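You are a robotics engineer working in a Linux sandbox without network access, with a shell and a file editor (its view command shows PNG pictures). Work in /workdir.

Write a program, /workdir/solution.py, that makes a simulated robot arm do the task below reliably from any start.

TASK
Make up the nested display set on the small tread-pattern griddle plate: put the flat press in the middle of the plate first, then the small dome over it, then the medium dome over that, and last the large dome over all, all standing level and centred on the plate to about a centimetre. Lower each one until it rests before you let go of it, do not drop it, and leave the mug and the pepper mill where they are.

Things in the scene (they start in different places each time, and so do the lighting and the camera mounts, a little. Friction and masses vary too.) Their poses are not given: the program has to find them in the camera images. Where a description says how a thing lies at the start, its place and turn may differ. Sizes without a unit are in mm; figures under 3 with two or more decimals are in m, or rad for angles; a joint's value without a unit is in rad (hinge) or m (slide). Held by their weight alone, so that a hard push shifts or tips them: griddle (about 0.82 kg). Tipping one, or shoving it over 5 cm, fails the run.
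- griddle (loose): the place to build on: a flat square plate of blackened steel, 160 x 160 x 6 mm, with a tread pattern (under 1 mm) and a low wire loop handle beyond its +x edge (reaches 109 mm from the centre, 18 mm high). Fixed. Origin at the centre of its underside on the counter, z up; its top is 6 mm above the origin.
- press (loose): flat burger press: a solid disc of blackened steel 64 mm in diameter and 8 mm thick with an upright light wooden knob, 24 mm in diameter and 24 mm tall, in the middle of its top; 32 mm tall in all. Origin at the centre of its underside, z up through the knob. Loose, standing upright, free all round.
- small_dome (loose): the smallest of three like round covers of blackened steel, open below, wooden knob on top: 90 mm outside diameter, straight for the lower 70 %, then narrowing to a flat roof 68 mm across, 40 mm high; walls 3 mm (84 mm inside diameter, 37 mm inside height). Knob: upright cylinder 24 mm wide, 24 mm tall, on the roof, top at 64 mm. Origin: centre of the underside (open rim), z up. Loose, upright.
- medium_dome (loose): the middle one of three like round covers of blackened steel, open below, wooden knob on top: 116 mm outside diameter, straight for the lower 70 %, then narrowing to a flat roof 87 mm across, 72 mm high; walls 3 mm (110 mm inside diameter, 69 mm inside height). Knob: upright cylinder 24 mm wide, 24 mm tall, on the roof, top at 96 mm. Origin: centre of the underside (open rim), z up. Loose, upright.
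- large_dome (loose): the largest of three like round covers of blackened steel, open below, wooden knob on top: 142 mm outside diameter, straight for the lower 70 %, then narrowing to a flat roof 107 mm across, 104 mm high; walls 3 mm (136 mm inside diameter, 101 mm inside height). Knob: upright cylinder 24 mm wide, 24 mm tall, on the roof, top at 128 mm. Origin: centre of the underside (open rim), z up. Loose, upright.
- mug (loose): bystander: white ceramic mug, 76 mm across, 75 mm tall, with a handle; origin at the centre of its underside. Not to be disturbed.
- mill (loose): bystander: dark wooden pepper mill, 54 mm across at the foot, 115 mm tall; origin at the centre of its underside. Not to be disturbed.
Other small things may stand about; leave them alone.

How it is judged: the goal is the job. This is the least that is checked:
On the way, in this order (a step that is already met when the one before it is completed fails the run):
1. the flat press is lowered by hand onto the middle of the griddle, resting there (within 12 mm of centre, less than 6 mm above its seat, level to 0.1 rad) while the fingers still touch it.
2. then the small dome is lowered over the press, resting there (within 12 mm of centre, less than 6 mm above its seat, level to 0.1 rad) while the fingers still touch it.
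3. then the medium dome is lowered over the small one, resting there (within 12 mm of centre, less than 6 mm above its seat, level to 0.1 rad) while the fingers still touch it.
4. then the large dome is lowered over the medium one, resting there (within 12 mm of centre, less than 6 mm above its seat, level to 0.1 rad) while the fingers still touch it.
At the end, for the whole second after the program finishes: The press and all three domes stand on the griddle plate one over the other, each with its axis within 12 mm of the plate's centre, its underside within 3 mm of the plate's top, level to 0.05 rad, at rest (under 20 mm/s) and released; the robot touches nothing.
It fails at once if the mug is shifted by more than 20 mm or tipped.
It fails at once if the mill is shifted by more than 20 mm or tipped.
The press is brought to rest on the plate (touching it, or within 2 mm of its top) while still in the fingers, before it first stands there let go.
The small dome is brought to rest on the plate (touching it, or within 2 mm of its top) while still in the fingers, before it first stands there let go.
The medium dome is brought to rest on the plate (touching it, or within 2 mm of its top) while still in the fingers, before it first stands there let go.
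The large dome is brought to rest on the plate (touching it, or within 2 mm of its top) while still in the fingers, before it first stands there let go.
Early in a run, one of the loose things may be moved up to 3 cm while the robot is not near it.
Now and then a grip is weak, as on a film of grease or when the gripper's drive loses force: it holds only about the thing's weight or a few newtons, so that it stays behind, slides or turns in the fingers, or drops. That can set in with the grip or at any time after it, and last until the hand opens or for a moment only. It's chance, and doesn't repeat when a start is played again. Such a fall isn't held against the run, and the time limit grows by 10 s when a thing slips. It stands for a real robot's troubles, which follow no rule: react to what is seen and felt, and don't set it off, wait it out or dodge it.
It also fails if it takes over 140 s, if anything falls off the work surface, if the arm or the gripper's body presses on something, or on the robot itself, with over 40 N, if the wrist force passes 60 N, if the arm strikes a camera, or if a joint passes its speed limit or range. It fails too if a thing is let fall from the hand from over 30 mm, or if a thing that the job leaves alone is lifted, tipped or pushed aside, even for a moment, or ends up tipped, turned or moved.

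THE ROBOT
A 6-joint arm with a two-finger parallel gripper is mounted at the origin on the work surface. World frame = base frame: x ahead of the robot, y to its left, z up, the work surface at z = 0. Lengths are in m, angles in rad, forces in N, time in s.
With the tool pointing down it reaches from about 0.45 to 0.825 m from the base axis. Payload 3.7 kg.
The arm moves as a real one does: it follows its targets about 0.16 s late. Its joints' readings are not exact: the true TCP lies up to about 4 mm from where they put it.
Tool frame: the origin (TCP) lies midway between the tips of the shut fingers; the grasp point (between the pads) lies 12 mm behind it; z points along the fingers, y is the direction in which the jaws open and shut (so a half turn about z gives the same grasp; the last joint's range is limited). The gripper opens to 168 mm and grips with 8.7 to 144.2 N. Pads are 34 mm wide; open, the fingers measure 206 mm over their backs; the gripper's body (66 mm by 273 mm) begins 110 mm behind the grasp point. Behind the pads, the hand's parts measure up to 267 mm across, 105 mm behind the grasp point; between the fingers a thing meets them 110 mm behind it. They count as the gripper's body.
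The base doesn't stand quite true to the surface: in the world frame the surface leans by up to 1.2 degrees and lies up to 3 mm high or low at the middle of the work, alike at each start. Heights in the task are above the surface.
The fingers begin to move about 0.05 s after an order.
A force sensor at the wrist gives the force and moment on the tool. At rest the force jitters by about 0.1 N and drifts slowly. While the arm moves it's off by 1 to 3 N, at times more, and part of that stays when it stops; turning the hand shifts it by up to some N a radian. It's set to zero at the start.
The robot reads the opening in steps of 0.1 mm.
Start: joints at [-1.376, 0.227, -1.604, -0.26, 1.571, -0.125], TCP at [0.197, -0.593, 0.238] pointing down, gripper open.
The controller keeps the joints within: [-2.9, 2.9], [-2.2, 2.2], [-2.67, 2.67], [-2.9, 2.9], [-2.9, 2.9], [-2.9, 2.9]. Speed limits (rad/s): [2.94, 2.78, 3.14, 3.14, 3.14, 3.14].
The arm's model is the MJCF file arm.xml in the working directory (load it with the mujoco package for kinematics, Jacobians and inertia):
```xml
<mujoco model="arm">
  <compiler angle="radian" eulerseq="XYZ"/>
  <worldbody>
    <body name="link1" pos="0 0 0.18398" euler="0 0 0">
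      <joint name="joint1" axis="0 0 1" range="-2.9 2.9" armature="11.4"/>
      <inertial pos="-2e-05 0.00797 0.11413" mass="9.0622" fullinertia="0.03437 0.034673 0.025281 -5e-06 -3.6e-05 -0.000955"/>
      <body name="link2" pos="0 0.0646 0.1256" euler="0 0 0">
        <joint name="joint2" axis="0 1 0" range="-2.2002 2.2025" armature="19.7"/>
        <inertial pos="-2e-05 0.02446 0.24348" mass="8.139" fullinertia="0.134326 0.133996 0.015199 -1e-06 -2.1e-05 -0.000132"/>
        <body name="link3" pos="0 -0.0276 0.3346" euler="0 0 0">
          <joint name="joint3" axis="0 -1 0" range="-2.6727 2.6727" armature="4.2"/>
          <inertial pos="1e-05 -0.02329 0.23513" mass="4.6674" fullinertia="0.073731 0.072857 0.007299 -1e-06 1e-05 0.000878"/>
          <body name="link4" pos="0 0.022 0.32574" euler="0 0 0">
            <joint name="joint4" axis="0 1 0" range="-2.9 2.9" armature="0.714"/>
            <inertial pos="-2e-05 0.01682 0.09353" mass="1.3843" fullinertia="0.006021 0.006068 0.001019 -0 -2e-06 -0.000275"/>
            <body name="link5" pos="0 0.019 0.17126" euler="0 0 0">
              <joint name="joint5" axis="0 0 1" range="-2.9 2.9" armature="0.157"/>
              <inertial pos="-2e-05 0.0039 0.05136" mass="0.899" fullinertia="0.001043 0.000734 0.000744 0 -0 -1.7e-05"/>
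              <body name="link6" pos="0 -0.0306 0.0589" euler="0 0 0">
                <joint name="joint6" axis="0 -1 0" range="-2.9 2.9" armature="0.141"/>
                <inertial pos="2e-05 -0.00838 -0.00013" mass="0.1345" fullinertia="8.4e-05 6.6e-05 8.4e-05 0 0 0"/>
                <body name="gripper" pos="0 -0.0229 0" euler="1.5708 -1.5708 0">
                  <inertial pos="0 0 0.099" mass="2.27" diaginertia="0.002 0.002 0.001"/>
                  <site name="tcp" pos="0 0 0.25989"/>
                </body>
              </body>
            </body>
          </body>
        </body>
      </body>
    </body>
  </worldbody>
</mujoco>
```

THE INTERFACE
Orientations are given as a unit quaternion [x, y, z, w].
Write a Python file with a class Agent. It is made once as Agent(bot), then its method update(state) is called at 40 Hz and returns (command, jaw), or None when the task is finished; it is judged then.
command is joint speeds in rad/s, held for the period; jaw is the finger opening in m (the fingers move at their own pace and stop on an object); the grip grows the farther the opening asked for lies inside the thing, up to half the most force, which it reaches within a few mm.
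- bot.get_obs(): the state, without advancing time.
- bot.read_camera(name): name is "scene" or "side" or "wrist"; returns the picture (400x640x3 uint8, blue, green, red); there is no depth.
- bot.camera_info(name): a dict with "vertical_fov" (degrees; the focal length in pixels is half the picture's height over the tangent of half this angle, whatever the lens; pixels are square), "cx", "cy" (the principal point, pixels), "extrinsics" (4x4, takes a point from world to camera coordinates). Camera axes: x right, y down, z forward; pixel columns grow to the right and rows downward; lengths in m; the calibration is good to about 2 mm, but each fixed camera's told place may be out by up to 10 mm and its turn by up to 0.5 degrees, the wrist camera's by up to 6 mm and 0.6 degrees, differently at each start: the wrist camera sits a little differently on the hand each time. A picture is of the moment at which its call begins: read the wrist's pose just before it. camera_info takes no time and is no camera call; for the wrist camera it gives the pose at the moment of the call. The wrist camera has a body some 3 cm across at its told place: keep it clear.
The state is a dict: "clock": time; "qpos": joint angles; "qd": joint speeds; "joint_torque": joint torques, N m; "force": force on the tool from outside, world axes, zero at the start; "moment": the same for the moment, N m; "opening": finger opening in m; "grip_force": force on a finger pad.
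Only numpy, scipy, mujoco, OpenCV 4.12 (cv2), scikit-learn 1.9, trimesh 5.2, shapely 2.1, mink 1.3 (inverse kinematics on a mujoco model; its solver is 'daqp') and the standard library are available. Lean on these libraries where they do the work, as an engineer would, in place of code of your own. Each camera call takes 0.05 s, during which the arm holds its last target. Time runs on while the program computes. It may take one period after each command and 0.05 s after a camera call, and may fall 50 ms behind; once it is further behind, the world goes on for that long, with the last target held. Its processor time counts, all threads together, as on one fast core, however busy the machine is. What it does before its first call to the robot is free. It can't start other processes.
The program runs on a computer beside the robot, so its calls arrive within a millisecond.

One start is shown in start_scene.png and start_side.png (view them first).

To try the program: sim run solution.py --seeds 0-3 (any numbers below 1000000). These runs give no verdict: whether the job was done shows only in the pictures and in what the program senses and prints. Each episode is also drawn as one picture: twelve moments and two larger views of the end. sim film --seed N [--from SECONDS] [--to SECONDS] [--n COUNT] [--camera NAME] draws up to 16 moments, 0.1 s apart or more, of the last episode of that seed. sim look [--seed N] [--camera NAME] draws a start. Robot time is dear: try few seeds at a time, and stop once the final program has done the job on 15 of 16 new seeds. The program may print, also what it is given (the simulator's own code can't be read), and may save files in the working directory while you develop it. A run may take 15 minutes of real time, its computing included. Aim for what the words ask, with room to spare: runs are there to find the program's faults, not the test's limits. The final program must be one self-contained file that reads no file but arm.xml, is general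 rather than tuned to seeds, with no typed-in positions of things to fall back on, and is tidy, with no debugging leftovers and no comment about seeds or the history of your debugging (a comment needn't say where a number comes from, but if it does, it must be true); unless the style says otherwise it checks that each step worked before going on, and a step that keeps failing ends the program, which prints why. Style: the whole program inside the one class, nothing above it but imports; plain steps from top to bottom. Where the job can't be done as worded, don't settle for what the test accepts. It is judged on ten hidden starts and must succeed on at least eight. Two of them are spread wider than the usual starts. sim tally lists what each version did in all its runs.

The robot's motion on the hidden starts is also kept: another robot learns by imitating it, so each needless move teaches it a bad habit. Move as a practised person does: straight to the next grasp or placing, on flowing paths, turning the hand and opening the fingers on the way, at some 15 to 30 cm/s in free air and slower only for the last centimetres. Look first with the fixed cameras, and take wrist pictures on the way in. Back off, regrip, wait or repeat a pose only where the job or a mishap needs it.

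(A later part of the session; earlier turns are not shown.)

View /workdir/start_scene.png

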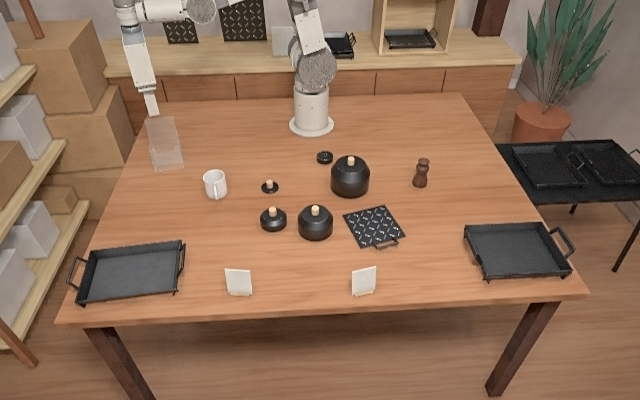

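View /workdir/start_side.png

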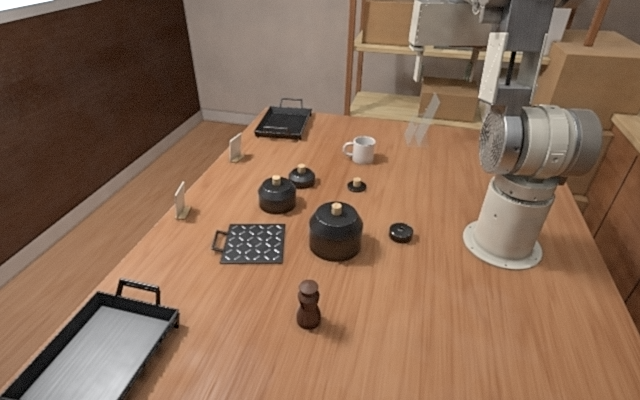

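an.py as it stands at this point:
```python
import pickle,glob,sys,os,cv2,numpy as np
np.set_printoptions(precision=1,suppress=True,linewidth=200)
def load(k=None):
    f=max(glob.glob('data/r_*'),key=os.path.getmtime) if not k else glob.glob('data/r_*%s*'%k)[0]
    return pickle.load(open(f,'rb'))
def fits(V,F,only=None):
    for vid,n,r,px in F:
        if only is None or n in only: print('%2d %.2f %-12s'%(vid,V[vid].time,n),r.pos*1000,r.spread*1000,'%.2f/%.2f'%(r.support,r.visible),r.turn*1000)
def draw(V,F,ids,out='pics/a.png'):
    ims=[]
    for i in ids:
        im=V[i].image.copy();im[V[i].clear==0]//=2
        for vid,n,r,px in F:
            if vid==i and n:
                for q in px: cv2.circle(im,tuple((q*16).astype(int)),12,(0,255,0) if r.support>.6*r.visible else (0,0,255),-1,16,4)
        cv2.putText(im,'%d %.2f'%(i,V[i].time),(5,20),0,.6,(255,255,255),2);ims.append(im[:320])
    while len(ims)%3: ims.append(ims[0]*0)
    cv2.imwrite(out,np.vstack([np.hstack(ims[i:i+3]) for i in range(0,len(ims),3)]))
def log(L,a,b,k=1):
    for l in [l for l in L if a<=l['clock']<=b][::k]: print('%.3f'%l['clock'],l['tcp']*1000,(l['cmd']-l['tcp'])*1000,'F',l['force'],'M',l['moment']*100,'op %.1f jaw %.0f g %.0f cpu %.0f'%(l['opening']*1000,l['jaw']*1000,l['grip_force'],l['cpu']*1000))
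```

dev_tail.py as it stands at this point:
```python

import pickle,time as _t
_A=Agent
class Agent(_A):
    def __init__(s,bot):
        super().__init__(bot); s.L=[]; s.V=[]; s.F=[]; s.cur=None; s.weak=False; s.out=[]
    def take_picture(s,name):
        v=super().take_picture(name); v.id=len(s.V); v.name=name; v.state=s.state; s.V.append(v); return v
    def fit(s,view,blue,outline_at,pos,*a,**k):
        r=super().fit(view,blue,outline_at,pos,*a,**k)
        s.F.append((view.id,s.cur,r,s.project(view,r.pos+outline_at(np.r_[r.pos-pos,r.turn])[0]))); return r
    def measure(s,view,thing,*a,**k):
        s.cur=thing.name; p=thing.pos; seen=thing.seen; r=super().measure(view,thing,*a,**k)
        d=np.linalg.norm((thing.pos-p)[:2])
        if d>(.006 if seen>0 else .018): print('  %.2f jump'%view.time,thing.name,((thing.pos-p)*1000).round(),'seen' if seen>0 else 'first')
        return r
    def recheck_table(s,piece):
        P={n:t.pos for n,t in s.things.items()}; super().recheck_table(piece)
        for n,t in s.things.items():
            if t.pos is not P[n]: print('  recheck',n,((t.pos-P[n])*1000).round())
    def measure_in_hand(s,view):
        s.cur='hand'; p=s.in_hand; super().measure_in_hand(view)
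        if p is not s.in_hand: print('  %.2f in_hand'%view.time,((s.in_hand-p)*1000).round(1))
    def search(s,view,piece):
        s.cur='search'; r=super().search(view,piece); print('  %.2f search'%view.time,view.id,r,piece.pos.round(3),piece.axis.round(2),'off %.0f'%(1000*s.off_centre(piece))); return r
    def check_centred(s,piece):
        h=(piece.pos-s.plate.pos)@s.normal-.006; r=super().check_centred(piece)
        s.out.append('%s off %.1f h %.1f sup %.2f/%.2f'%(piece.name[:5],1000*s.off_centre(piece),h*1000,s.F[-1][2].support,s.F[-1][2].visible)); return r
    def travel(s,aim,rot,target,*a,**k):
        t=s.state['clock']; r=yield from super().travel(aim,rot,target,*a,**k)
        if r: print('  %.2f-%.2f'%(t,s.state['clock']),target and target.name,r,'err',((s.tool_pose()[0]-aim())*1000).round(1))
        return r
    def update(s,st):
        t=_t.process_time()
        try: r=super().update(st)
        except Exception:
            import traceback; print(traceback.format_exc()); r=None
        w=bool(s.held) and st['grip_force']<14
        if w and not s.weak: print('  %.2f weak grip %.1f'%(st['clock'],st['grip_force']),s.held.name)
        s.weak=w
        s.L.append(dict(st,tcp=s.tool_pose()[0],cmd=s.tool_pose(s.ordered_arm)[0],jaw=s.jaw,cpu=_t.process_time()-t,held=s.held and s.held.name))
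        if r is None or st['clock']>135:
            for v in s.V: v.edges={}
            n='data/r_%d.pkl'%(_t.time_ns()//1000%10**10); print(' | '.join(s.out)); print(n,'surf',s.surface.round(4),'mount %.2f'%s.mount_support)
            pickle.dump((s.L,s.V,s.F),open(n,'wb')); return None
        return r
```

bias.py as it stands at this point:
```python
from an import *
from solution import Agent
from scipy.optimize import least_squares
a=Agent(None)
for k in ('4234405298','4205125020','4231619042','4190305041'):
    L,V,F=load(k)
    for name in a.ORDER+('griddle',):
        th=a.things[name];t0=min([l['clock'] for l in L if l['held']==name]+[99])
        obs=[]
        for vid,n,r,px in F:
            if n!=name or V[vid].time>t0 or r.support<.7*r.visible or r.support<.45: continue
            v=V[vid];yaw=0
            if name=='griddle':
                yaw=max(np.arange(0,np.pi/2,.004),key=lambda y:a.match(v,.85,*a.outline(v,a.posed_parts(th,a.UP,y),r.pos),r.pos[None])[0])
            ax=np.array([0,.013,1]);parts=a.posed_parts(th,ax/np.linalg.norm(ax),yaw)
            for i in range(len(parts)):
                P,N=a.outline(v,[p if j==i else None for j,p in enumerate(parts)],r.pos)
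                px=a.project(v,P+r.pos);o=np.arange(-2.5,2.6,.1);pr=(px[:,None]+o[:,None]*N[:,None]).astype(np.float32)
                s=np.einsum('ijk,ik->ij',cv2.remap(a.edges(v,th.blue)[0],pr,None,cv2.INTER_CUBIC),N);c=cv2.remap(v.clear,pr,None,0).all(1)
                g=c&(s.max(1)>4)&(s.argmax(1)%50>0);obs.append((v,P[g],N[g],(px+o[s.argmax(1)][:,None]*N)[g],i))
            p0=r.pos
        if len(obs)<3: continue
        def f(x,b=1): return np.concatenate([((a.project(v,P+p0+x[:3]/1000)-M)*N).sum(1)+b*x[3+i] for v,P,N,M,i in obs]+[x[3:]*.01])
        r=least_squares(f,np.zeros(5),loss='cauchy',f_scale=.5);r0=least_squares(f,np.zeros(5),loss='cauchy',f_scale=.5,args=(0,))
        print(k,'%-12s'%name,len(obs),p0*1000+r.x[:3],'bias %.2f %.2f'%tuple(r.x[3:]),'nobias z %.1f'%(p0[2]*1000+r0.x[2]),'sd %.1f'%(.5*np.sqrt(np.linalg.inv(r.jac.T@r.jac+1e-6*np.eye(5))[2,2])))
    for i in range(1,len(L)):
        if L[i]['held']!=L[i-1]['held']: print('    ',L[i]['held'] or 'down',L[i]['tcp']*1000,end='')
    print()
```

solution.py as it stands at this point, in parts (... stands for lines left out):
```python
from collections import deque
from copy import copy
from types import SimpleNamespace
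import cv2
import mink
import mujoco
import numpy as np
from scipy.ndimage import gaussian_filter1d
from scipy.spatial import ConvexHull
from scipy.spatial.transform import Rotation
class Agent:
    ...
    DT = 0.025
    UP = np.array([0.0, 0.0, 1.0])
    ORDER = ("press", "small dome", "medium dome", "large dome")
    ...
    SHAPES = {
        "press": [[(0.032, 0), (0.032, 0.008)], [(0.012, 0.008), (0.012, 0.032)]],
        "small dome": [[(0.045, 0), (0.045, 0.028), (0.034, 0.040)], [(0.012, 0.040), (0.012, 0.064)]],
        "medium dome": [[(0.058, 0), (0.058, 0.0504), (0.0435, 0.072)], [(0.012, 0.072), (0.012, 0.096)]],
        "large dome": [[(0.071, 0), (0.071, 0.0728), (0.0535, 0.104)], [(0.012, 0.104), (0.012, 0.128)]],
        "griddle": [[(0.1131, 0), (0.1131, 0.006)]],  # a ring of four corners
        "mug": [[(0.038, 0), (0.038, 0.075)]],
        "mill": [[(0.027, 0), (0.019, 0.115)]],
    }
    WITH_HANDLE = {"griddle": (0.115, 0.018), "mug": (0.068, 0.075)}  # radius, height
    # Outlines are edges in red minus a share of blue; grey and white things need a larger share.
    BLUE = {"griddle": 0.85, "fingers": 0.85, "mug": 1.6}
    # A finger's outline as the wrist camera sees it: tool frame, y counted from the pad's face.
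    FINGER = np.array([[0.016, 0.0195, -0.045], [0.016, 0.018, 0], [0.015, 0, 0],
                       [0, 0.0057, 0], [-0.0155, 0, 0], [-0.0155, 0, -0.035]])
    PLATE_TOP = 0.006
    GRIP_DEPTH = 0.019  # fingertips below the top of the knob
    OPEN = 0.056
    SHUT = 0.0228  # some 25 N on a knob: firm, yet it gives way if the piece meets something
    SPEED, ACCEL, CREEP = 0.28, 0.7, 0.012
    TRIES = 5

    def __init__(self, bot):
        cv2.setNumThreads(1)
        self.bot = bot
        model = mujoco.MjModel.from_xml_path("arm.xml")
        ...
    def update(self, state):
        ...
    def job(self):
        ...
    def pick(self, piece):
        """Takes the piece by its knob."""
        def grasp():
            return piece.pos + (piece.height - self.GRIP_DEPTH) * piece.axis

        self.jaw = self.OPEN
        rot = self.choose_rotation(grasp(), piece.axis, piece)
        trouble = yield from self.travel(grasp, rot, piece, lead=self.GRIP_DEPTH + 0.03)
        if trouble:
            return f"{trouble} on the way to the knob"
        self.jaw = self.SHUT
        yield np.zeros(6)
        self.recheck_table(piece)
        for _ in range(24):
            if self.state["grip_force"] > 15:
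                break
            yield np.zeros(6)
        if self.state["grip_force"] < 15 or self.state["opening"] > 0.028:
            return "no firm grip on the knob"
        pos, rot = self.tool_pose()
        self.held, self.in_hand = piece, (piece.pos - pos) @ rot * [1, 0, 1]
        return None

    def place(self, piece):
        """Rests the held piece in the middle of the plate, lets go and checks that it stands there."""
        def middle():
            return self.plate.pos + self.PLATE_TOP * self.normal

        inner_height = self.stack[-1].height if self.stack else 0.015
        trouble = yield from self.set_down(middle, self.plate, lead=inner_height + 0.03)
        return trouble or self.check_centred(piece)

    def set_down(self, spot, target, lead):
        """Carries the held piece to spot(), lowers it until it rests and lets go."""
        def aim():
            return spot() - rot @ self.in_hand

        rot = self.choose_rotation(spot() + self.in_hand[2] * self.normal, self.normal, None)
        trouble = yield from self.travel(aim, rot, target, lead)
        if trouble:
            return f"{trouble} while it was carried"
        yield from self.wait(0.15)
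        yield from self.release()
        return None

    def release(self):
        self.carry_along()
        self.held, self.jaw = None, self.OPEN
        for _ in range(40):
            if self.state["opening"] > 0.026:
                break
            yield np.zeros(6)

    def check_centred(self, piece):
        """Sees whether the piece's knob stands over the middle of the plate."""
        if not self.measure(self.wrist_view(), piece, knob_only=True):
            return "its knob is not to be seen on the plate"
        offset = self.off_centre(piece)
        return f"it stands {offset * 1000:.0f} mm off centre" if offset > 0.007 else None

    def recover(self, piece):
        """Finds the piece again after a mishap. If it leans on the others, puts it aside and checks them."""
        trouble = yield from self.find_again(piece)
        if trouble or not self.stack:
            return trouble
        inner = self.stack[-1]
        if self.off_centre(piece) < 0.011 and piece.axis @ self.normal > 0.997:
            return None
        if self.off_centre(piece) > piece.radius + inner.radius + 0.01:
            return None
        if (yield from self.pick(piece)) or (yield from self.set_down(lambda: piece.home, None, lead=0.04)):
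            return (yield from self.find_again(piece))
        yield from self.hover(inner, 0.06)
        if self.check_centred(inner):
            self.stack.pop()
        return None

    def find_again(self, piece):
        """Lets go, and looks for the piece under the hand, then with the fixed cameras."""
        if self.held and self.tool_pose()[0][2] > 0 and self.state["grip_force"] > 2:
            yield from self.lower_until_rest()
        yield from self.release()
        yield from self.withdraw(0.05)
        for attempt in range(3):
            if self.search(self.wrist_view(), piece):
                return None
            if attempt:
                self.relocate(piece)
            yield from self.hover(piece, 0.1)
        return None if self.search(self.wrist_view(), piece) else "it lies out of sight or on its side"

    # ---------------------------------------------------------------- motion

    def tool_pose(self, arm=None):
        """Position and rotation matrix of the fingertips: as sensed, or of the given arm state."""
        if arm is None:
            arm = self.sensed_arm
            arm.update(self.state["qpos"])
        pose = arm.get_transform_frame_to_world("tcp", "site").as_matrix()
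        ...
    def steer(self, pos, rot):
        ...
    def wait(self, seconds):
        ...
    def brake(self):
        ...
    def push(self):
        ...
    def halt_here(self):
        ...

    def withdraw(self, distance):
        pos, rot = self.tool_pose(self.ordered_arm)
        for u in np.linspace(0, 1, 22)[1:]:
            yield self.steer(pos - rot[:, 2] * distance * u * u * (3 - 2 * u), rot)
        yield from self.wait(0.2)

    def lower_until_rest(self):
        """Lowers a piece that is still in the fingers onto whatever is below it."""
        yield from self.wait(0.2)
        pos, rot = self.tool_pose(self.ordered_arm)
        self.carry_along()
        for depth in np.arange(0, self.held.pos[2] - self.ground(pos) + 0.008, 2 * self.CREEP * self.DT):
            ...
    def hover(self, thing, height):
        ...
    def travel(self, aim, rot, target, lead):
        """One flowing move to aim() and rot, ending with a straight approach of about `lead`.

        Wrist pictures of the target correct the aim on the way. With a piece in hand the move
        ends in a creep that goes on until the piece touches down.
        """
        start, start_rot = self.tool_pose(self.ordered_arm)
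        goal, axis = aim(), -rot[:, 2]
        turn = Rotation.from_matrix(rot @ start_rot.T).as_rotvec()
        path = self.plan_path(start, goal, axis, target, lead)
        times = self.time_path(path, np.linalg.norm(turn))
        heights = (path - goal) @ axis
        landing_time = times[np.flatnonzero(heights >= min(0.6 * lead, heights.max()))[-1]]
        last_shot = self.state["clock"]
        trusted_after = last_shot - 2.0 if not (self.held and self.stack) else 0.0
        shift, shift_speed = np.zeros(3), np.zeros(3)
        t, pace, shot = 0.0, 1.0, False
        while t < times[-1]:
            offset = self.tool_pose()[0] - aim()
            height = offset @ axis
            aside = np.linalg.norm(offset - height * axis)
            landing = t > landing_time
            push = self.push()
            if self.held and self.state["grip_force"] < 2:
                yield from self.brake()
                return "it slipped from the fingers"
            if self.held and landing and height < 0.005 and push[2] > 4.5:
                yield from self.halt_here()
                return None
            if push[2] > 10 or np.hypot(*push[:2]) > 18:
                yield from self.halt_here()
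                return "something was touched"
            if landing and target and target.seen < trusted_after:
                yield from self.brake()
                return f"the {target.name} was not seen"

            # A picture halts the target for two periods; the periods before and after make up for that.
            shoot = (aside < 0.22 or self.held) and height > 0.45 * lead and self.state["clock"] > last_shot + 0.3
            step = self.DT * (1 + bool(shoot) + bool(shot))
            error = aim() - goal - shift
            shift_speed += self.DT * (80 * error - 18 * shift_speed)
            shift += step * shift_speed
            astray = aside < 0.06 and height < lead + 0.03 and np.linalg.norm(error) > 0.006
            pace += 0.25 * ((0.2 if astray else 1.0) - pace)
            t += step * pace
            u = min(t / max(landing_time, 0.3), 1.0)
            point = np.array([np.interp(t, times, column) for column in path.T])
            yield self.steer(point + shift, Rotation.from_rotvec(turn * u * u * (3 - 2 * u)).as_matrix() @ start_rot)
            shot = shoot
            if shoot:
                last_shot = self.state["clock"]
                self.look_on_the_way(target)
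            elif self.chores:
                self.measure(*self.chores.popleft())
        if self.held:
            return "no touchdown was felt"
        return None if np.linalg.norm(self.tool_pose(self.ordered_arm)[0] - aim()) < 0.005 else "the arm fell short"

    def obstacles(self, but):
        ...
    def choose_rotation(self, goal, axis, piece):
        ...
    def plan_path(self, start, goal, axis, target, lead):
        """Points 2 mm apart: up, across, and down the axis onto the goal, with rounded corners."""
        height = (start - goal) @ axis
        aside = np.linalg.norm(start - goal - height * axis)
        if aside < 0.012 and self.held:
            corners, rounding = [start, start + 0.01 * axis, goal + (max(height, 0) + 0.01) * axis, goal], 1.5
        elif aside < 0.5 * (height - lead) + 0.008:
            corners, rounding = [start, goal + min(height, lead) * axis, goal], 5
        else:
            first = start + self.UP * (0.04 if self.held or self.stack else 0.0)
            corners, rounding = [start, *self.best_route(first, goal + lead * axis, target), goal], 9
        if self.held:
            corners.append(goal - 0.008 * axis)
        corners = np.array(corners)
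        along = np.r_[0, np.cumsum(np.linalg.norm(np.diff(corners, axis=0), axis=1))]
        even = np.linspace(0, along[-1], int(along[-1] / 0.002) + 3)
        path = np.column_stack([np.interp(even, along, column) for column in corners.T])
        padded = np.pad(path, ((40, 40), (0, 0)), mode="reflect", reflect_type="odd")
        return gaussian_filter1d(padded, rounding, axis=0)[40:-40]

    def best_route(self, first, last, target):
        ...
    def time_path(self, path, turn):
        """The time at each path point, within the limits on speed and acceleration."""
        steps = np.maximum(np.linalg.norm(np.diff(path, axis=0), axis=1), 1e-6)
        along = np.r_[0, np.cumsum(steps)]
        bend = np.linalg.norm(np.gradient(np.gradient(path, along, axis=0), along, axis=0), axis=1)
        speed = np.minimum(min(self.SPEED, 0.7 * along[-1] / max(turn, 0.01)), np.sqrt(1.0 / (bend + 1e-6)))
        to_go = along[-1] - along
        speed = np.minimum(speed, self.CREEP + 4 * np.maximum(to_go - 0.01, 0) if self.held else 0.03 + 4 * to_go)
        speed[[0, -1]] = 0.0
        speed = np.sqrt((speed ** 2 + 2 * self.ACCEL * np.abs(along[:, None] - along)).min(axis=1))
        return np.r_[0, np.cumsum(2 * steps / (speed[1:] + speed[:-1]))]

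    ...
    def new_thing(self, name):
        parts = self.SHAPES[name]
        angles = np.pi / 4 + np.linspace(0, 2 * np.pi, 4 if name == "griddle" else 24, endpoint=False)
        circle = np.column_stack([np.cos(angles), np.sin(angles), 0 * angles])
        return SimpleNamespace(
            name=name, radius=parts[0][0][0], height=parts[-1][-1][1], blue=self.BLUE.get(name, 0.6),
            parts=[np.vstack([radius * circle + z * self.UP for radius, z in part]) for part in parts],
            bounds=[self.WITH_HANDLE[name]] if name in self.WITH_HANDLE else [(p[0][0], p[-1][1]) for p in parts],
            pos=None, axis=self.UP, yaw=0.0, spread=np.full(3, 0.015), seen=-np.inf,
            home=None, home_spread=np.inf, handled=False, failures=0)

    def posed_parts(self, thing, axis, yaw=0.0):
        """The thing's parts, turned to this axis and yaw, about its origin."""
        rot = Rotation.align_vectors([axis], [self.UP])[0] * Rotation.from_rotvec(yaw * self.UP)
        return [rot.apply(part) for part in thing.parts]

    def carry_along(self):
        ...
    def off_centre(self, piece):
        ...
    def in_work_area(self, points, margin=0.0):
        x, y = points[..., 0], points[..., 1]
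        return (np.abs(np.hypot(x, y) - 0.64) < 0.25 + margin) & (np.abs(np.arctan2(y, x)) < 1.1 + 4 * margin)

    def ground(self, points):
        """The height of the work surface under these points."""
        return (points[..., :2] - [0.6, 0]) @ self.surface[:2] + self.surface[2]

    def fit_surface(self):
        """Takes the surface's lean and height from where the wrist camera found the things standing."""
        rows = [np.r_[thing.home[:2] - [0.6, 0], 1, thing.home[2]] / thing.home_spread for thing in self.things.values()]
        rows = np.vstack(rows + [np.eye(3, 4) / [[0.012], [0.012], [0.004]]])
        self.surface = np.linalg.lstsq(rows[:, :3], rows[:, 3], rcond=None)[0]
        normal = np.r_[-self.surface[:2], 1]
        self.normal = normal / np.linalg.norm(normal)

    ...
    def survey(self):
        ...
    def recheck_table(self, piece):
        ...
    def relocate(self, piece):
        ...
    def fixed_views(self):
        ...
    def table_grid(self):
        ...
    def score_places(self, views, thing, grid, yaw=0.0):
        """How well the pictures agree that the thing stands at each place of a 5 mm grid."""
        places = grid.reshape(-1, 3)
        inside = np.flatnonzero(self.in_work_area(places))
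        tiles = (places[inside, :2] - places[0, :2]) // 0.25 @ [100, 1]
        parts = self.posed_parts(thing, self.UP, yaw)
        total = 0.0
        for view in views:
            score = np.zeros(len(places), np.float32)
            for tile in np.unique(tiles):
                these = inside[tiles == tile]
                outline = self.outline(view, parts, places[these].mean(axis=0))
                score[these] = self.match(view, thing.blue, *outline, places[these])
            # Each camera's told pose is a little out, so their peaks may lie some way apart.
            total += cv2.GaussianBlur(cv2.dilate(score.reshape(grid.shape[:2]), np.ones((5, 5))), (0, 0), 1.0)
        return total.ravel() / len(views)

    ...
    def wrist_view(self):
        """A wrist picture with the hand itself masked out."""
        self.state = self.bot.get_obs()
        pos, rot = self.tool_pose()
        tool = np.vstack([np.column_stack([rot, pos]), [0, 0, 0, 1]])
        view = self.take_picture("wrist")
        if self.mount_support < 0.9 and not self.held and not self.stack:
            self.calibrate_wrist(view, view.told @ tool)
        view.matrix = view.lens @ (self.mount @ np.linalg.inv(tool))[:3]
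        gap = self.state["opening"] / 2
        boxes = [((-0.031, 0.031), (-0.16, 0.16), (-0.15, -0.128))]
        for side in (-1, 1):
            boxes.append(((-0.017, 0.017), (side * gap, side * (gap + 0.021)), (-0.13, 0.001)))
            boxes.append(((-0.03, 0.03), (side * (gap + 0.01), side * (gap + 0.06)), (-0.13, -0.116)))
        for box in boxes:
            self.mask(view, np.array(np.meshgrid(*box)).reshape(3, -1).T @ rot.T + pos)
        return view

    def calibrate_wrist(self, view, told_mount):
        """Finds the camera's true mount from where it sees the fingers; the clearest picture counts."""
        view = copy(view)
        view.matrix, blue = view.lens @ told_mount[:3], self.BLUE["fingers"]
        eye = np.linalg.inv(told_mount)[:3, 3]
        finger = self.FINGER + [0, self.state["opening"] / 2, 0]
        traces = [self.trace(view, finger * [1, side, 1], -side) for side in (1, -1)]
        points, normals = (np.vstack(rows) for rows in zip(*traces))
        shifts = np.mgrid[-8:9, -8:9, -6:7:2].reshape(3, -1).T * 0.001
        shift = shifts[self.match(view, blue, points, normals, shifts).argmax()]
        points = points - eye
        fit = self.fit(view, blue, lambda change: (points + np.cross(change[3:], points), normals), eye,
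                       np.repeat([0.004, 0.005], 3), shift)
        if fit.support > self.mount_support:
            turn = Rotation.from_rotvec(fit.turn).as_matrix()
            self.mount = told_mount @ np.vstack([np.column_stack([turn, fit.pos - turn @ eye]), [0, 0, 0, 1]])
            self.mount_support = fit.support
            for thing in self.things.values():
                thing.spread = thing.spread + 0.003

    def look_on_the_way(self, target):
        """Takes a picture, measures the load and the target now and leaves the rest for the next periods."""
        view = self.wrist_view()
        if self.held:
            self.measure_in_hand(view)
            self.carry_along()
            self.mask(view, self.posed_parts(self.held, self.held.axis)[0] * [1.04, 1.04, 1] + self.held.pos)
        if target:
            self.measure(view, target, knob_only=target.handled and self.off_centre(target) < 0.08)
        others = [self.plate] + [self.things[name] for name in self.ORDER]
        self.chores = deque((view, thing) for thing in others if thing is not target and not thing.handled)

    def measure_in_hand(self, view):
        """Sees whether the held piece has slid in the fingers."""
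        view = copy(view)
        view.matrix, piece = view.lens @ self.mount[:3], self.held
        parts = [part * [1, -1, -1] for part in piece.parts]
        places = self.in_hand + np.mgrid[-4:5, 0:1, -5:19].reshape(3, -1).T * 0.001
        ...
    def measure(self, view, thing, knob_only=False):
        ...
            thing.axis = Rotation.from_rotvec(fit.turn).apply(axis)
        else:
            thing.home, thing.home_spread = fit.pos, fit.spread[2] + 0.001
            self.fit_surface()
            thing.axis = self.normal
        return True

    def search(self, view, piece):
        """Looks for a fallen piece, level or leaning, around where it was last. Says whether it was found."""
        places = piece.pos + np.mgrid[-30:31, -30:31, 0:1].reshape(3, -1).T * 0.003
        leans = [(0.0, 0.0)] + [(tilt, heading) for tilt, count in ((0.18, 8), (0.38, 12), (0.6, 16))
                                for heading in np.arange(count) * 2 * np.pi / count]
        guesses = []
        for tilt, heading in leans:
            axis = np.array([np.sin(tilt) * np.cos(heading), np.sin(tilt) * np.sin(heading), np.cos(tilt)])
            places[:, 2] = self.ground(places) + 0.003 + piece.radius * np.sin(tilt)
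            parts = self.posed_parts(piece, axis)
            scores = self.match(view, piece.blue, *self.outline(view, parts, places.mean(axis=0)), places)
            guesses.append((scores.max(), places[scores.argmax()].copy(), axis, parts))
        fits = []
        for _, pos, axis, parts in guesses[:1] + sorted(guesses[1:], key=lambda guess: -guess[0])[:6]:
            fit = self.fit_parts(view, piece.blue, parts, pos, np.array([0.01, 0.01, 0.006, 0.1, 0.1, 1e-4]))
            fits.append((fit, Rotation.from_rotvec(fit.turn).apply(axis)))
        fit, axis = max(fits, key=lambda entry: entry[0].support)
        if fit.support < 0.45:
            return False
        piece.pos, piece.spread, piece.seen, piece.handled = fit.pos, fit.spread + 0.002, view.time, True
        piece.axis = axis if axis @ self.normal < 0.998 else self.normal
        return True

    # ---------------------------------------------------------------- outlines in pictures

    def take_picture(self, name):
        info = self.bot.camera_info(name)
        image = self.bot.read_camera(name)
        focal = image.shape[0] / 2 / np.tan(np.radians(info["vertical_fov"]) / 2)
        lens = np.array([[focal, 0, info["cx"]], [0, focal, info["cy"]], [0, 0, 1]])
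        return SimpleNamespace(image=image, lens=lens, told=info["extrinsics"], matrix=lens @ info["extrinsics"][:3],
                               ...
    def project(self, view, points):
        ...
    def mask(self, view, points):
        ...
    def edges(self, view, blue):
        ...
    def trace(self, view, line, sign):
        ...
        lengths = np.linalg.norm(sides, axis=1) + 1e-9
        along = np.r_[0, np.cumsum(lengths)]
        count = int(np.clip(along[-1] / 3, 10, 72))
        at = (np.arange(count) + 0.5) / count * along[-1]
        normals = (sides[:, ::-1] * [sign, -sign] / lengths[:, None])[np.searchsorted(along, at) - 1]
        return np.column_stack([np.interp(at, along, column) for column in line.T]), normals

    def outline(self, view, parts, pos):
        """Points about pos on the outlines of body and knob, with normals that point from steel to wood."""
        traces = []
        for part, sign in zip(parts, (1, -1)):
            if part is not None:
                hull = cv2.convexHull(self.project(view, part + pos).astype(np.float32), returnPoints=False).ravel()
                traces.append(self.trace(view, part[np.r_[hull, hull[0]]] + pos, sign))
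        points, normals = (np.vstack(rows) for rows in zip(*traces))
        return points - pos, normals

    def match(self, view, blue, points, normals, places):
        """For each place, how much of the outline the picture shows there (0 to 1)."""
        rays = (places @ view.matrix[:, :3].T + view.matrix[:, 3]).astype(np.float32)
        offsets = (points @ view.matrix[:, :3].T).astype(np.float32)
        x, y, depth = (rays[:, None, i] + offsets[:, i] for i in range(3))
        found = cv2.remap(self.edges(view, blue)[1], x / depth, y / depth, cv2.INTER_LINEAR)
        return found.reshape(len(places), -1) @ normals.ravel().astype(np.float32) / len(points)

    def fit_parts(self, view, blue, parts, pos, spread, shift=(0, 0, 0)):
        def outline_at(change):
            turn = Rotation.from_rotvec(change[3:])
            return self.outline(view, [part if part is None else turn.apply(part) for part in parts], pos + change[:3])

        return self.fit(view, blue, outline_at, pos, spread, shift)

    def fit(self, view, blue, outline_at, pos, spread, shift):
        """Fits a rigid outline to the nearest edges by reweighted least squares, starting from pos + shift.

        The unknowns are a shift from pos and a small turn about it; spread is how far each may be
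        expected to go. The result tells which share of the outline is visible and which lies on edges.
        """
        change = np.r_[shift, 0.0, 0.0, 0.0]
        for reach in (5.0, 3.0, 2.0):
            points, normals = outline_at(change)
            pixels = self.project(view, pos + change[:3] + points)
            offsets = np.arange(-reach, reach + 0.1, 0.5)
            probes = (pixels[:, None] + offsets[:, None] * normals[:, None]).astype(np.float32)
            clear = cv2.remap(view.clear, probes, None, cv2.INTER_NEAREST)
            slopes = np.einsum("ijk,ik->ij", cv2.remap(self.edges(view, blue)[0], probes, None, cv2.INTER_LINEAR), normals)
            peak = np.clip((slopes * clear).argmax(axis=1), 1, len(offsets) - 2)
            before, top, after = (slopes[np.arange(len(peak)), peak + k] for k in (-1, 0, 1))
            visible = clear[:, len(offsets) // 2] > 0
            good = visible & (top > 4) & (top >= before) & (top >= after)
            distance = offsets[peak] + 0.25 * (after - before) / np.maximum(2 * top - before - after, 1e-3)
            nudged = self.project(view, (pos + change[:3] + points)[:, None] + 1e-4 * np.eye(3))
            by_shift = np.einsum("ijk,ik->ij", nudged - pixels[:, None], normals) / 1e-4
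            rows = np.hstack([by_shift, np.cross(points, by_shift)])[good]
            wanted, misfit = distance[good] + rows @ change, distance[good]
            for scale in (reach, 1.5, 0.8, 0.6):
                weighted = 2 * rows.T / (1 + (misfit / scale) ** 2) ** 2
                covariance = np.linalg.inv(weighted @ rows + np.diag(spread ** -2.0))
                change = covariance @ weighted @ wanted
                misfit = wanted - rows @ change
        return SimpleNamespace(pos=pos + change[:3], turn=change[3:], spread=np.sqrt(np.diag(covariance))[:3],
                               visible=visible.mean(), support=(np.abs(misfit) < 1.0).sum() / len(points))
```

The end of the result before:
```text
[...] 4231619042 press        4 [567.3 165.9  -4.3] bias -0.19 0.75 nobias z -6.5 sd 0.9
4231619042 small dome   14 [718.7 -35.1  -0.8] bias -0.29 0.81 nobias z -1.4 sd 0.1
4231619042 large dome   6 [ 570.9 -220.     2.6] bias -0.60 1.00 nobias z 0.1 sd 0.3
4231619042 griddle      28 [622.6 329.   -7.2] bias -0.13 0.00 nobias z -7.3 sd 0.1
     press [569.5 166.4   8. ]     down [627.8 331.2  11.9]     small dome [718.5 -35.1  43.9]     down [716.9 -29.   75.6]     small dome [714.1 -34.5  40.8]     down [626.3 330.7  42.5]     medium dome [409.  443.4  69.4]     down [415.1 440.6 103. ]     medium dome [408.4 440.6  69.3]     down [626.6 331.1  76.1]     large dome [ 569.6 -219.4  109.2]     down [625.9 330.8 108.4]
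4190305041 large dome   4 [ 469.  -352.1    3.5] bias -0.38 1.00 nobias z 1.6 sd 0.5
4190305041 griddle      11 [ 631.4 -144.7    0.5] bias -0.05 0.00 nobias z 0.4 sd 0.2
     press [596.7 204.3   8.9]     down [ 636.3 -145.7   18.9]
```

```bash
cd /workdir; cat > ed.py <<'E'
import re
s=open('solution.py').read()
def rep(a,b,n=1):
    global s
    assert s.count(a)>=1,a
    s=s.replace(a,b)
def fn(name,new):
    """replace a whole method"""
    global s
    m=re.search(r'    def %s\(self.*?(?=\n    def |\n    # ----|\Z)'%name,s,re.S); assert m,name
    s=s[:m.start()]+(new.strip('\n')+'\n' if new else '')+s[m.end()+(0 if new else 1):]
def save(): open('solution.py','w').write(s)
E
cat > e1.py <<'E'
from ed import *
import ed
fn('trace','''
    def trace(self, view, lines, kinds):
        """An outline: evenly spaced points along polylines, with their normals in the picture and edge kinds."""
        points, normals, point_kinds = [], [], []
        for line, kind in zip(lines, kinds):
            sides = np.diff(self.project(view, line), axis=0)
            lengths = np.linalg.norm(sides, axis=1) + 1e-9
            along = np.r_[0, np.cumsum(lengths)]
            count = int(np.clip(along[-1] / 3, 10, 72))
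            at = (np.arange(count) + 0.5) / count * along[-1]
            points.append(np.column_stack([np.interp(at, along, column) for column in line.T]))
            normals.append((sides[:, ::-1] * [1, -1] / lengths[:, None])[np.searchsorted(along, at) - 1])
            point_kinds.append(np.full(count, kind))
        return SimpleNamespace(points=np.vstack(points), normals=np.vstack(normals), kinds=np.concatenate(point_kinds))
''')
fn('outline','''
    def outline(self, view, parts, pos):
        """The outline of convex parts that stand at pos, with its points counted from pos."""
        lines = []
        for points, _ in parts:
            hull = cv2.convexHull(self.project(view, points + pos).astype(np.float32), returnPoints=False).ravel()
            lines.append(points[np.r_[hull, hull[0]]] + pos)
        outline = self.trace(view, lines, [kind for _, kind in parts])
        outline.points -= pos
        return outline

    def edge_strength(self, field, outline, columns, rows):
        """The gradient across the outline at these pixels (one column per point), positive where it fits."""
        gradient = cv2.remap(field, columns.astype(np.float32), rows.astype(np.float32), cv2.INTER_LINEAR)
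        normals = (outline.normals * np.where(outline.kinds == self.WOOD_INSIDE, -1, 1)[:, None]).astype(np.float32)
        strength = gradient[..., 0] * normals[:, 0] + gradient[..., 1] * normals[:, 1]
        either = outline.kinds == self.EITHER_WAY
        strength[:, either] = np.abs(strength[:, either])
        return strength
''')
fn('match','''
    def match(self, view, blue, outline, places):
        """For each place, how much of the outline the picture shows there (0 to 1)."""
        rays = (places @ view.matrix[:, :3].T + view.matrix[:, 3]).astype(np.float32)
        offsets = (outline.points @ view.matrix[:, :3].T).astype(np.float32)
        x, y, depth = (rays[:, None, i] + offsets[:, i] for i in range(3))
        return self.edge_strength(self.edges(view, blue)[1], outline, x / depth, y / depth).mean(axis=1)
''')
fn('fit_parts','''
    def fit_parts(self, view, blue, parts, pos, spread, shift=(0, 0, 0)):
        def outline_at(change):
            turn = Rotation.from_rotvec(change[3:6])
            return self.outline(view, [(turn.apply(points), kind) for points, kind in parts], pos + change[:3])

        return self.fit(view, blue, outline_at, pos, spread, shift)
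''')
fn('fit','''
    def fit(self, view, blue, outline_at, pos, spread, shift):
        """Fits a rigid outline to the nearest edges by reweighted least squares, starting from pos + shift.

        The unknowns are a shift from pos, a small turn about it and how far each kind of edge seems
        to lie off its true place; spread is how far shift and turn may be expected to go.
        The result also tells which share of the outline is visible and which lies on edges.
        """
        change, spread = np.r_[shift, np.zeros(6)], np.r_[spread, 0.2, 0.2, 0.2]
        for reach in (5.0, 3.0, 2.0):
            outline = outline_at(change)
            points = pos + change[:3] + outline.points
            pixels = self.project(view, points)
            offsets = np.arange(-reach, reach + 0.1, 0.5)
            probes = (pixels + offsets[:, None, None] * outline.normals).astype(np.float32)
            clear = cv2.remap(view.clear, probes, None, cv2.INTER_NEAREST)
            strength = self.edge_strength(self.edges(view, blue)[0], outline, probes[..., 0], probes[..., 1])
            peak = np.clip((strength * clear).argmax(axis=0), 1, len(offsets) - 2)
            before, top, after = (strength[peak + k, np.arange(len(peak))] for k in (-1, 0, 1))
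            visible = clear[len(offsets) // 2] > 0
            good = visible & (top > 3) & (top >= before) & (top >= after)
            distance = offsets[peak] + 0.25 * (after - before) / np.maximum(2 * top - before - after, 1e-3)
            nudged = self.project(view, points[:, None] + 1e-4 * np.eye(3))
            by_shift = np.einsum("ijk,ik->ij", nudged - pixels[:, None], outline.normals) / 1e-4
            rows = np.hstack([by_shift, np.cross(outline.points, by_shift), np.eye(3)[outline.kinds]])[good]
            wanted = (distance + self.SHRINK[outline.kinds])[good] + rows[:, :6] @ change[:6]
            for scale in (reach, 1.5, 0.8, 0.6):
                weighted = 2 * rows.T / (1 + ((wanted - rows @ change) / scale) ** 2) ** 2
                covariance = np.linalg.inv(weighted @ rows + np.diag(spread ** -2.0))
                change = covariance @ weighted @ wanted
        on_edge = np.abs(wanted - rows @ change) < 1.0
        return SimpleNamespace(pos=pos + change[:3], turn=change[3:6], spread=np.sqrt(np.diag(covariance))[:3],
                               visible=visible.mean(), support=on_edge.sum() / len(points))
''')
rep('''    # A finger's outline as''','''    WOOD_OUTSIDE, WOOD_INSIDE, EITHER_WAY = range(3)  # kinds of edge
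    SHRINK = np.array([0.25, 0.7, 0.2])  # pixels by which each kind of edge seems to lie inside the true one
    # A finger's outline as''')
fn('posed_parts','''
    def posed_parts(self, thing, axis, yaw=0.0, among_steel=False):
        """The thing's parts about its origin, turned to this axis and yaw, each with its kind of edge.

        Against other steel a piece's body may be the lighter or the darker; the rim of its roof helps out.
        """
        rot = Rotation.align_vectors([axis], [self.UP])[0] * Rotation.from_rotvec(yaw * self.UP)
        parts = [rot.apply(points) for points in thing.parts]
        if not among_steel:
            return list(zip(parts, (self.WOOD_OUTSIDE, self.WOOD_INSIDE)))
        roof = [(parts[0][-self.CORNERS:], self.EITHER_WAY)] if thing.name != "press" else []
        return [(parts[0], self.EITHER_WAY), (parts[1], self.WOOD_INSIDE)] + roof
''')
rep('4 if name == "griddle" else 24','4 if name == "griddle" else self.CORNERS')
rep('    WITH_HANDLE =','    CORNERS = 24  # points on a ring\n    WITH_HANDLE =')
rep('*outline, places[these]','outline, places[these]')
fn('calibrate_wrist','''
    def calibrate_wrist(self, view, told_mount):
        """Finds the camera's true mount from where it sees the fingers; the clearest picture counts."""
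        def outline_at(change):
            points = outline.points - eye
            return SimpleNamespace(**{**vars(outline), "points": points + np.cross(change[3:6], points)})

        view = copy(view)
        view.matrix, blue = view.lens @ told_mount[:3], self.BLUE["fingers"]
        eye = np.linalg.inv(told_mount)[:3, 3]
        finger = self.FINGER + [0, self.state["opening"] / 2, 0]
        outline = self.trace(view, [finger[::-1], finger * [1, -1, 1]], [self.WOOD_OUTSIDE] * 2)
        shifts = np.mgrid[-8:9, -8:9, -6:7:2].reshape(3, -1).T * 0.001
        shift = shifts[self.match(view, blue, outline, shifts).argmax()]
        fit = self.fit(view, blue, outline_at, eye, np.repeat([0.004, 0.005], 3), shift)
        if fit.support > self.mount_support:
            turn = Rotation.from_rotvec(fit.turn).as_matrix()
            self.mount = told_mount @ np.vstack([np.column_stack([turn, fit.pos - turn @ eye]), [0, 0, 0, 1]])
            self.mount_support = fit.support
            for thing in self.things.values():
                thing.spread = thing.spread + 0.003
''')
fn('look_on_the_way','''
    def look_on_the_way(self, target):
        """Takes a picture, measures the load and the target now and leaves the rest for the next periods."""
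        view = self.wrist_view()
        if self.held:
            self.measure_slide(view)
            self.carry_along()
            self.mask(view, self.posed_parts(self.held, self.held.axis)[0][0] * [1.04, 1.04, 1] + self.held.pos)
        if target:
            self.measure(view, target)
        others = [self.plate] + [self.things[name] for name in self.ORDER]
        self.chores = deque((view, thing) for thing in others if thing is not target and not thing.handled)
''')
fn('measure_in_hand','''
    def measure_slide(self, view):
        """Sees whether the held piece has slid down between the fingers."""
        view = copy(view)
        view.matrix, piece = view.lens @ self.mount[:3], self.held
        parts = [(points * [1, -1, -1], kind) for points, kind in self.posed_parts(piece, self.UP, among_steel=True)]
        slides = np.outer(np.arange(-0.005, self.GRIP_DEPTH, 0.001), self.UP)
        scores = self.match(view, piece.blue, self.outline(view, parts, self.in_hand), self.in_hand + slides)
        spread = np.array([0.0007, 0.0007, 0.01, 0.002, 0.002, 1e-4])
        fit = self.fit_parts(view, piece.blue, parts, self.in_hand, spread, slides[scores.argmax()])
        if fit.support > 0.7 * fit.visible and abs(fit.pos[2] - self.in_hand[2]) > 0.005:
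            self.in_hand = np.r_[self.in_hand[:2], fit.pos[2]]
''')
fn('measure','''
    def measure(self, view, thing):
        """Updates a thing's pose if the picture shows it well, and says whether it did."""
        pos, spread = thing.pos, thing.spread + 0.001
        if thing.seen < 0:
            pos, spread[2] = np.r_[pos[:2], self.ground(pos)], 0.006
        column, row = self.project(view, pos)
        if not (40 < column < 600 and 20 < row < 290):
            return False
        shifts = np.mgrid[-16:17, -16:17, 0:1].reshape(3, -1).T * 0.003
        yaws = thing.yaw + np.array([0, -0.1, 0.1] if thing is self.plate else [0])
        axis = thing.axis if thing.handled else self.normal
        options = [self.posed_parts(thing, axis, yaw, thing.handled) for yaw in yaws]
        scores = np.array([self.match(view, thing.blue, self.outline(view, parts, pos), pos + shifts) for parts in options])
        expected = np.linalg.norm(shifts, axis=1) < 0.007
        moved = spread[0] > 0.01 or scores.max() > 1.4 * scores[0, expected].max()
        if moved:
            spread[:2] = 0.015
        else:
            scores[1:], scores[0, ~expected] = -1, -1
        option, best = np.unravel_index(scores.argmax(), scores.shape)
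        lean = 0.004 if self.is_level(axis) else 0.05
        spread = np.r_[spread, lean, lean, 0.05 if thing is self.plate else 1e-4]
        fit = self.fit_parts(view, thing.blue, options[option], pos, spread, shifts[best])
        if fit.support < max(0.55 * fit.visible, 0.4 if moved else 0.25):
            return False
        thing.pos, thing.spread, thing.seen = fit.pos, fit.spread, view.time
        thing.yaw = yaws[option] + fit.turn[2]
        if thing.handled:
            thing.axis = Rotation.from_rotvec(fit.turn).apply(axis)
        else:
            thing.home, thing.home_spread = fit.pos, fit.spread[2] + 0.001
            self.fit_surface()
            thing.axis = self.normal
        return True
''')
fn('search','''
    def search(self, view, piece):
        """Looks for a fallen piece, level or leaning, around where it was last. Says whether it was found."""
        around = piece.pos + np.mgrid[-30:31, -30:31, 0:1].reshape(3, -1).T * 0.003
        leans = [(0.0, 0.0)] + [(tilt, heading) for tilt, count in ((0.18, 8), (0.38, 12), (0.6, 16))
                                for heading in np.arange(count) * 2 * np.pi / count]
        guesses = []
        for tilt, heading in leans:
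            axis = Rotation.from_rotvec([tilt * np.cos(heading), tilt * np.sin(heading), 0]).apply(self.normal)
            places = np.column_stack([around[:, :2], self.footing(around) + piece.radius * np.sin(tilt)])
            parts = self.posed_parts(piece, axis, among_steel=True)
            scores = self.match(view, piece.blue, self.outline(view, parts, places.mean(axis=0)), places)
            guesses.append((scores.max(), places[scores.argmax()], axis, parts))
        fits = []
        for _, pos, axis, parts in guesses[:1] + sorted(guesses[1:], key=lambda guess: -guess[0])[:6]:
            level = self.is_level(axis)
            spread = np.r_[0.01, 0.01, (0.001, 0.005, 0.005) if level else (0.005, 0.1, 0.1), 1e-4]
            fit = self.fit_parts(view, piece.blue, parts, pos, spread)
            fits.append((fit.support + 0.05 * level, fit, Rotation.from_rotvec(fit.turn).apply(axis)))
        _, fit, axis = max(fits, key=lambda entry: entry[0])
        if fit.support < max(0.45, 0.6 * fit.visible):
            return False
        piece.pos, piece.spread, piece.seen, piece.handled = fit.pos, fit.spread, view.time, True
        piece.axis = self.normal if self.is_level(axis) else axis
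        return True
''')
rep('''    def fit_surface(self):''','''    def footing(self, points):
        """The height at which a level piece stands at these points: on the plate or on the surface."""
        on_plate = np.linalg.norm((points - self.plate.pos)[..., :2], axis=-1) < 0.085
        return np.where(on_plate, self.ground(points - self.plate.pos + [0.6, 0, 0]) - self.surface[2]
                        + self.plate.pos[2] + self.PLATE_TOP, self.ground(points))

    def is_level(self, axis):
        return axis @ self.normal > np.cos(0.05)

    def fit_surface(self):''')
rep('''        self.held, self.in_hand = piece, (piece.pos - pos) @ rot * [1, 0, 1]
''','''        ahead, _, below = (piece.pos - pos) @ rot
        self.held, self.in_hand = piece, np.array([ahead, 0.0, max(below, piece.height - self.KNOB)])
''')
rep('    GRIP_DEPTH = 0.019  #','    KNOB = 0.024  # its height and its width\n    GRIP_DEPTH = 0.018  #')
rep('''        yield from self.wait(0.15)
        yield from self.release()
        return None
''','''        yield from self.wait(0.1)
        yield from self.release()
        return None
''')
rep('self.state["opening"] > 0.026','self.state["opening"] > 0.036')
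fn('check_centred','''
    def check_centred(self, piece):
        """Sees whether the piece stands in the middle of the plate."""
        piece.pos = np.r_[piece.pos[:2], self.footing(piece.pos)]
        if not self.measure(self.wrist_view(), piece):
            return "it is not to be seen standing on the plate"
        offset = self.off_centre(piece)
        return f"it stands {offset * 1000:.0f} mm off centre" if offset > 0.007 else None
''')
fn('recover','''
    def recover(self, piece):
        """Gets ready for another try. If the piece may have met those on the plate, puts it aside and checks them."""
        if not (self.held and self.state["grip_force"] > 2):
            trouble = yield from self.find_again(piece)
            if trouble or not self.stack:
                return trouble
            nested = self.off_centre(piece) < 0.011 and self.is_level(piece.axis)
            if nested or self.off_centre(piece) > piece.radius + self.stack[-1].radius + 0.01:
                return None
            if (yield from self.pick(piece)):
                return (yield from self.find_again(piece))
        trouble = yield from self.set_down(lambda: piece.home, None, lead=0.04)
        if trouble:
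            return trouble if self.state["grip_force"] > 2 else (yield from self.find_again(piece))
        yield from self.hover(self.stack[-1] if self.stack else self.plate, 0.08)
        self.measure(self.wrist_view(), self.plate)
        if self.stack and self.check_centred(self.stack[-1]):
            self.stack.pop()
        return None
''')
fn('find_again','''
    def find_again(self, piece):
        """Opens the hand and looks for the piece: from here, from higher up, then with the fixed cameras."""
        yield from self.release()
        yield from self.wait(0.15)
        piece.pos, piece.axis = np.r_[piece.pos[:2], self.footing(piece.pos)], self.normal
        if self.tool_pose()[0][2] < piece.pos[2] + piece.height + 0.015:
            yield from self.withdraw(0.04)
        for attempt in range(3):
            if attempt == 2:
                self.relocate(piece)
            if attempt:
                yield from self.hover(piece, 0.11)
            if self.search(self.wrist_view(), piece):
                return None
        return "it lies out of sight or on its side"
''')
fn('lower_until_rest','')
rep('''            if self.held and landing and height < 0.005 and push[2] > 4.5:
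''','''            if self.held and self.state["grip_force"] < 13:
                self.jaw = self.TIGHT
            if landing and height < 0.008 and push[2] > 4.5 + 3 * (not self.held):
''')
rep('    SPEED, ACCEL','    TIGHT = 0.018  # asked for when the grip weakens\n    SPEED, ACCEL')
rep('goal - 0.008 * axis','goal - 0.015 * axis')
rep('to_go - 0.01, 0','to_go - 0.016, 0')
rep('''        if self.held:
            return "no touchdown was felt"''','''        if self.held:
            return "no touchdown was felt"''')
save()
d=open('dev_tail.py').read()
d=d.replace('outline_at(np.r_[r.pos-pos,r.turn])[0]','outline_at(np.r_[r.pos-pos,r.turn]).points').replace('measure_in_hand','measure_slide')
open('dev_tail.py','w').write(d)
E
python e1.py; cat > rp.py <<'E'
from an import *
from solution import Agent
for blue in(.5,.6,.7,.8):
  R={}
  for k in ('4234405298','4205125020','4231619042','4190305041'):
    L,V,F=load(k);a=Agent(None);a.normal=np.array([0,.013,1])/np.hypot(1,.013)
    for name in a.ORDER:
        th=a.things[name];t0=min([l['clock'] for l in L if l['held']==name]+[99])
        fs=[f for f in F if f[1]==name and V[f[0]].time<t0 and f[2].visible>.6]
        if not fs: continue
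        p=max(fs,key=lambda f:f[2].support)[2].pos;z=[]
        for f in fs:
            r=a.fit_parts(V[f[0]],blue,a.posed_parts(th,a.normal),p,np.array([.01,.01,.006,.004,.004,1e-4]));z.append(r.pos[2]-p[2]);R.setdefault(name,[]).append((r.support/r.visible,z[-1]*1000))
  print(blue,[(n,np.round(np.percentile(np.array(x)[:,0],[5,50]),2).tolist(),round(np.mean(x,0)[1],1),round(np.std(x,0)[1],1)) for n,x in R.items()])
E
python rp.py | sed 's/np.float64//g'; python - <<'E'
exec(open('/workdir/fin2.py').read().split('C=[]')[0].replace("'data/","'/workdir/data/"))
C=[]
for d in D:
    a=Agent(B(d));a.state=d['st'];a.bot.get_obs=lambda:d['st'];a.wrist_view();p,R=a.tool_pose()
    T=np.vstack([np.c_[R,p],[0,0,0,1]]);C.append(np.r_[(np.linalg.inv(a.mount)@d['wrist_i']['extrinsics']@T)[:3,3]*1000,a.mount_support])
C=np.array(C);print(C[C[:,3]>.7].mean(0),C[:,3])
E
```

```text
0.5 [('press', [0.59, 0.78], (5.5), (5.2)), ('small dome', [0.83, 0.88], (2.0), (0.6)), ('medium dome', [0.68, 0.83], (1.7), (0.9)), ('large dome', [0.75, 0.82], (1.2), (0.5))]
0.6 [('press', [0.6, 0.8], (5.2), (5.0)), ('small dome', [0.83, 0.89], (2.0), (0.6)), ('medium dome', [0.69, 0.81], (1.7), (0.8)), ('large dome', [0.74, 0.82], (1.2), (0.5))]
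0.7 [('press', [0.65, 0.82], (4.7), (4.7)), ('small dome', [0.82, 0.89], (1.9), (0.6)), ('medium dome', [0.67, 0.79], (1.6), (0.8)), ('large dome', [0.73, 0.82], (1.1), (0.5))]
0.8 [('press', [0.66, 0.86], (4.1), (4.3)), ('small dome', [0.81, 0.88], (1.9), (0.6)), ('medium dome', [0.67, 0.75], (1.5), (0.8)), ('large dome', [0.75, 0.81], (1.1), (0.6))]
[ 0.74  0.08 -0.91  0.92] [1.   0.98 1.   0.98 0.96 0.99 0.98 0.7  0.98 0.64 0.7  0.99 1.   0.74 0.53 0.77 0.51 0.9  0.98 0.86 0.96 1.   0.81 0.99]
```

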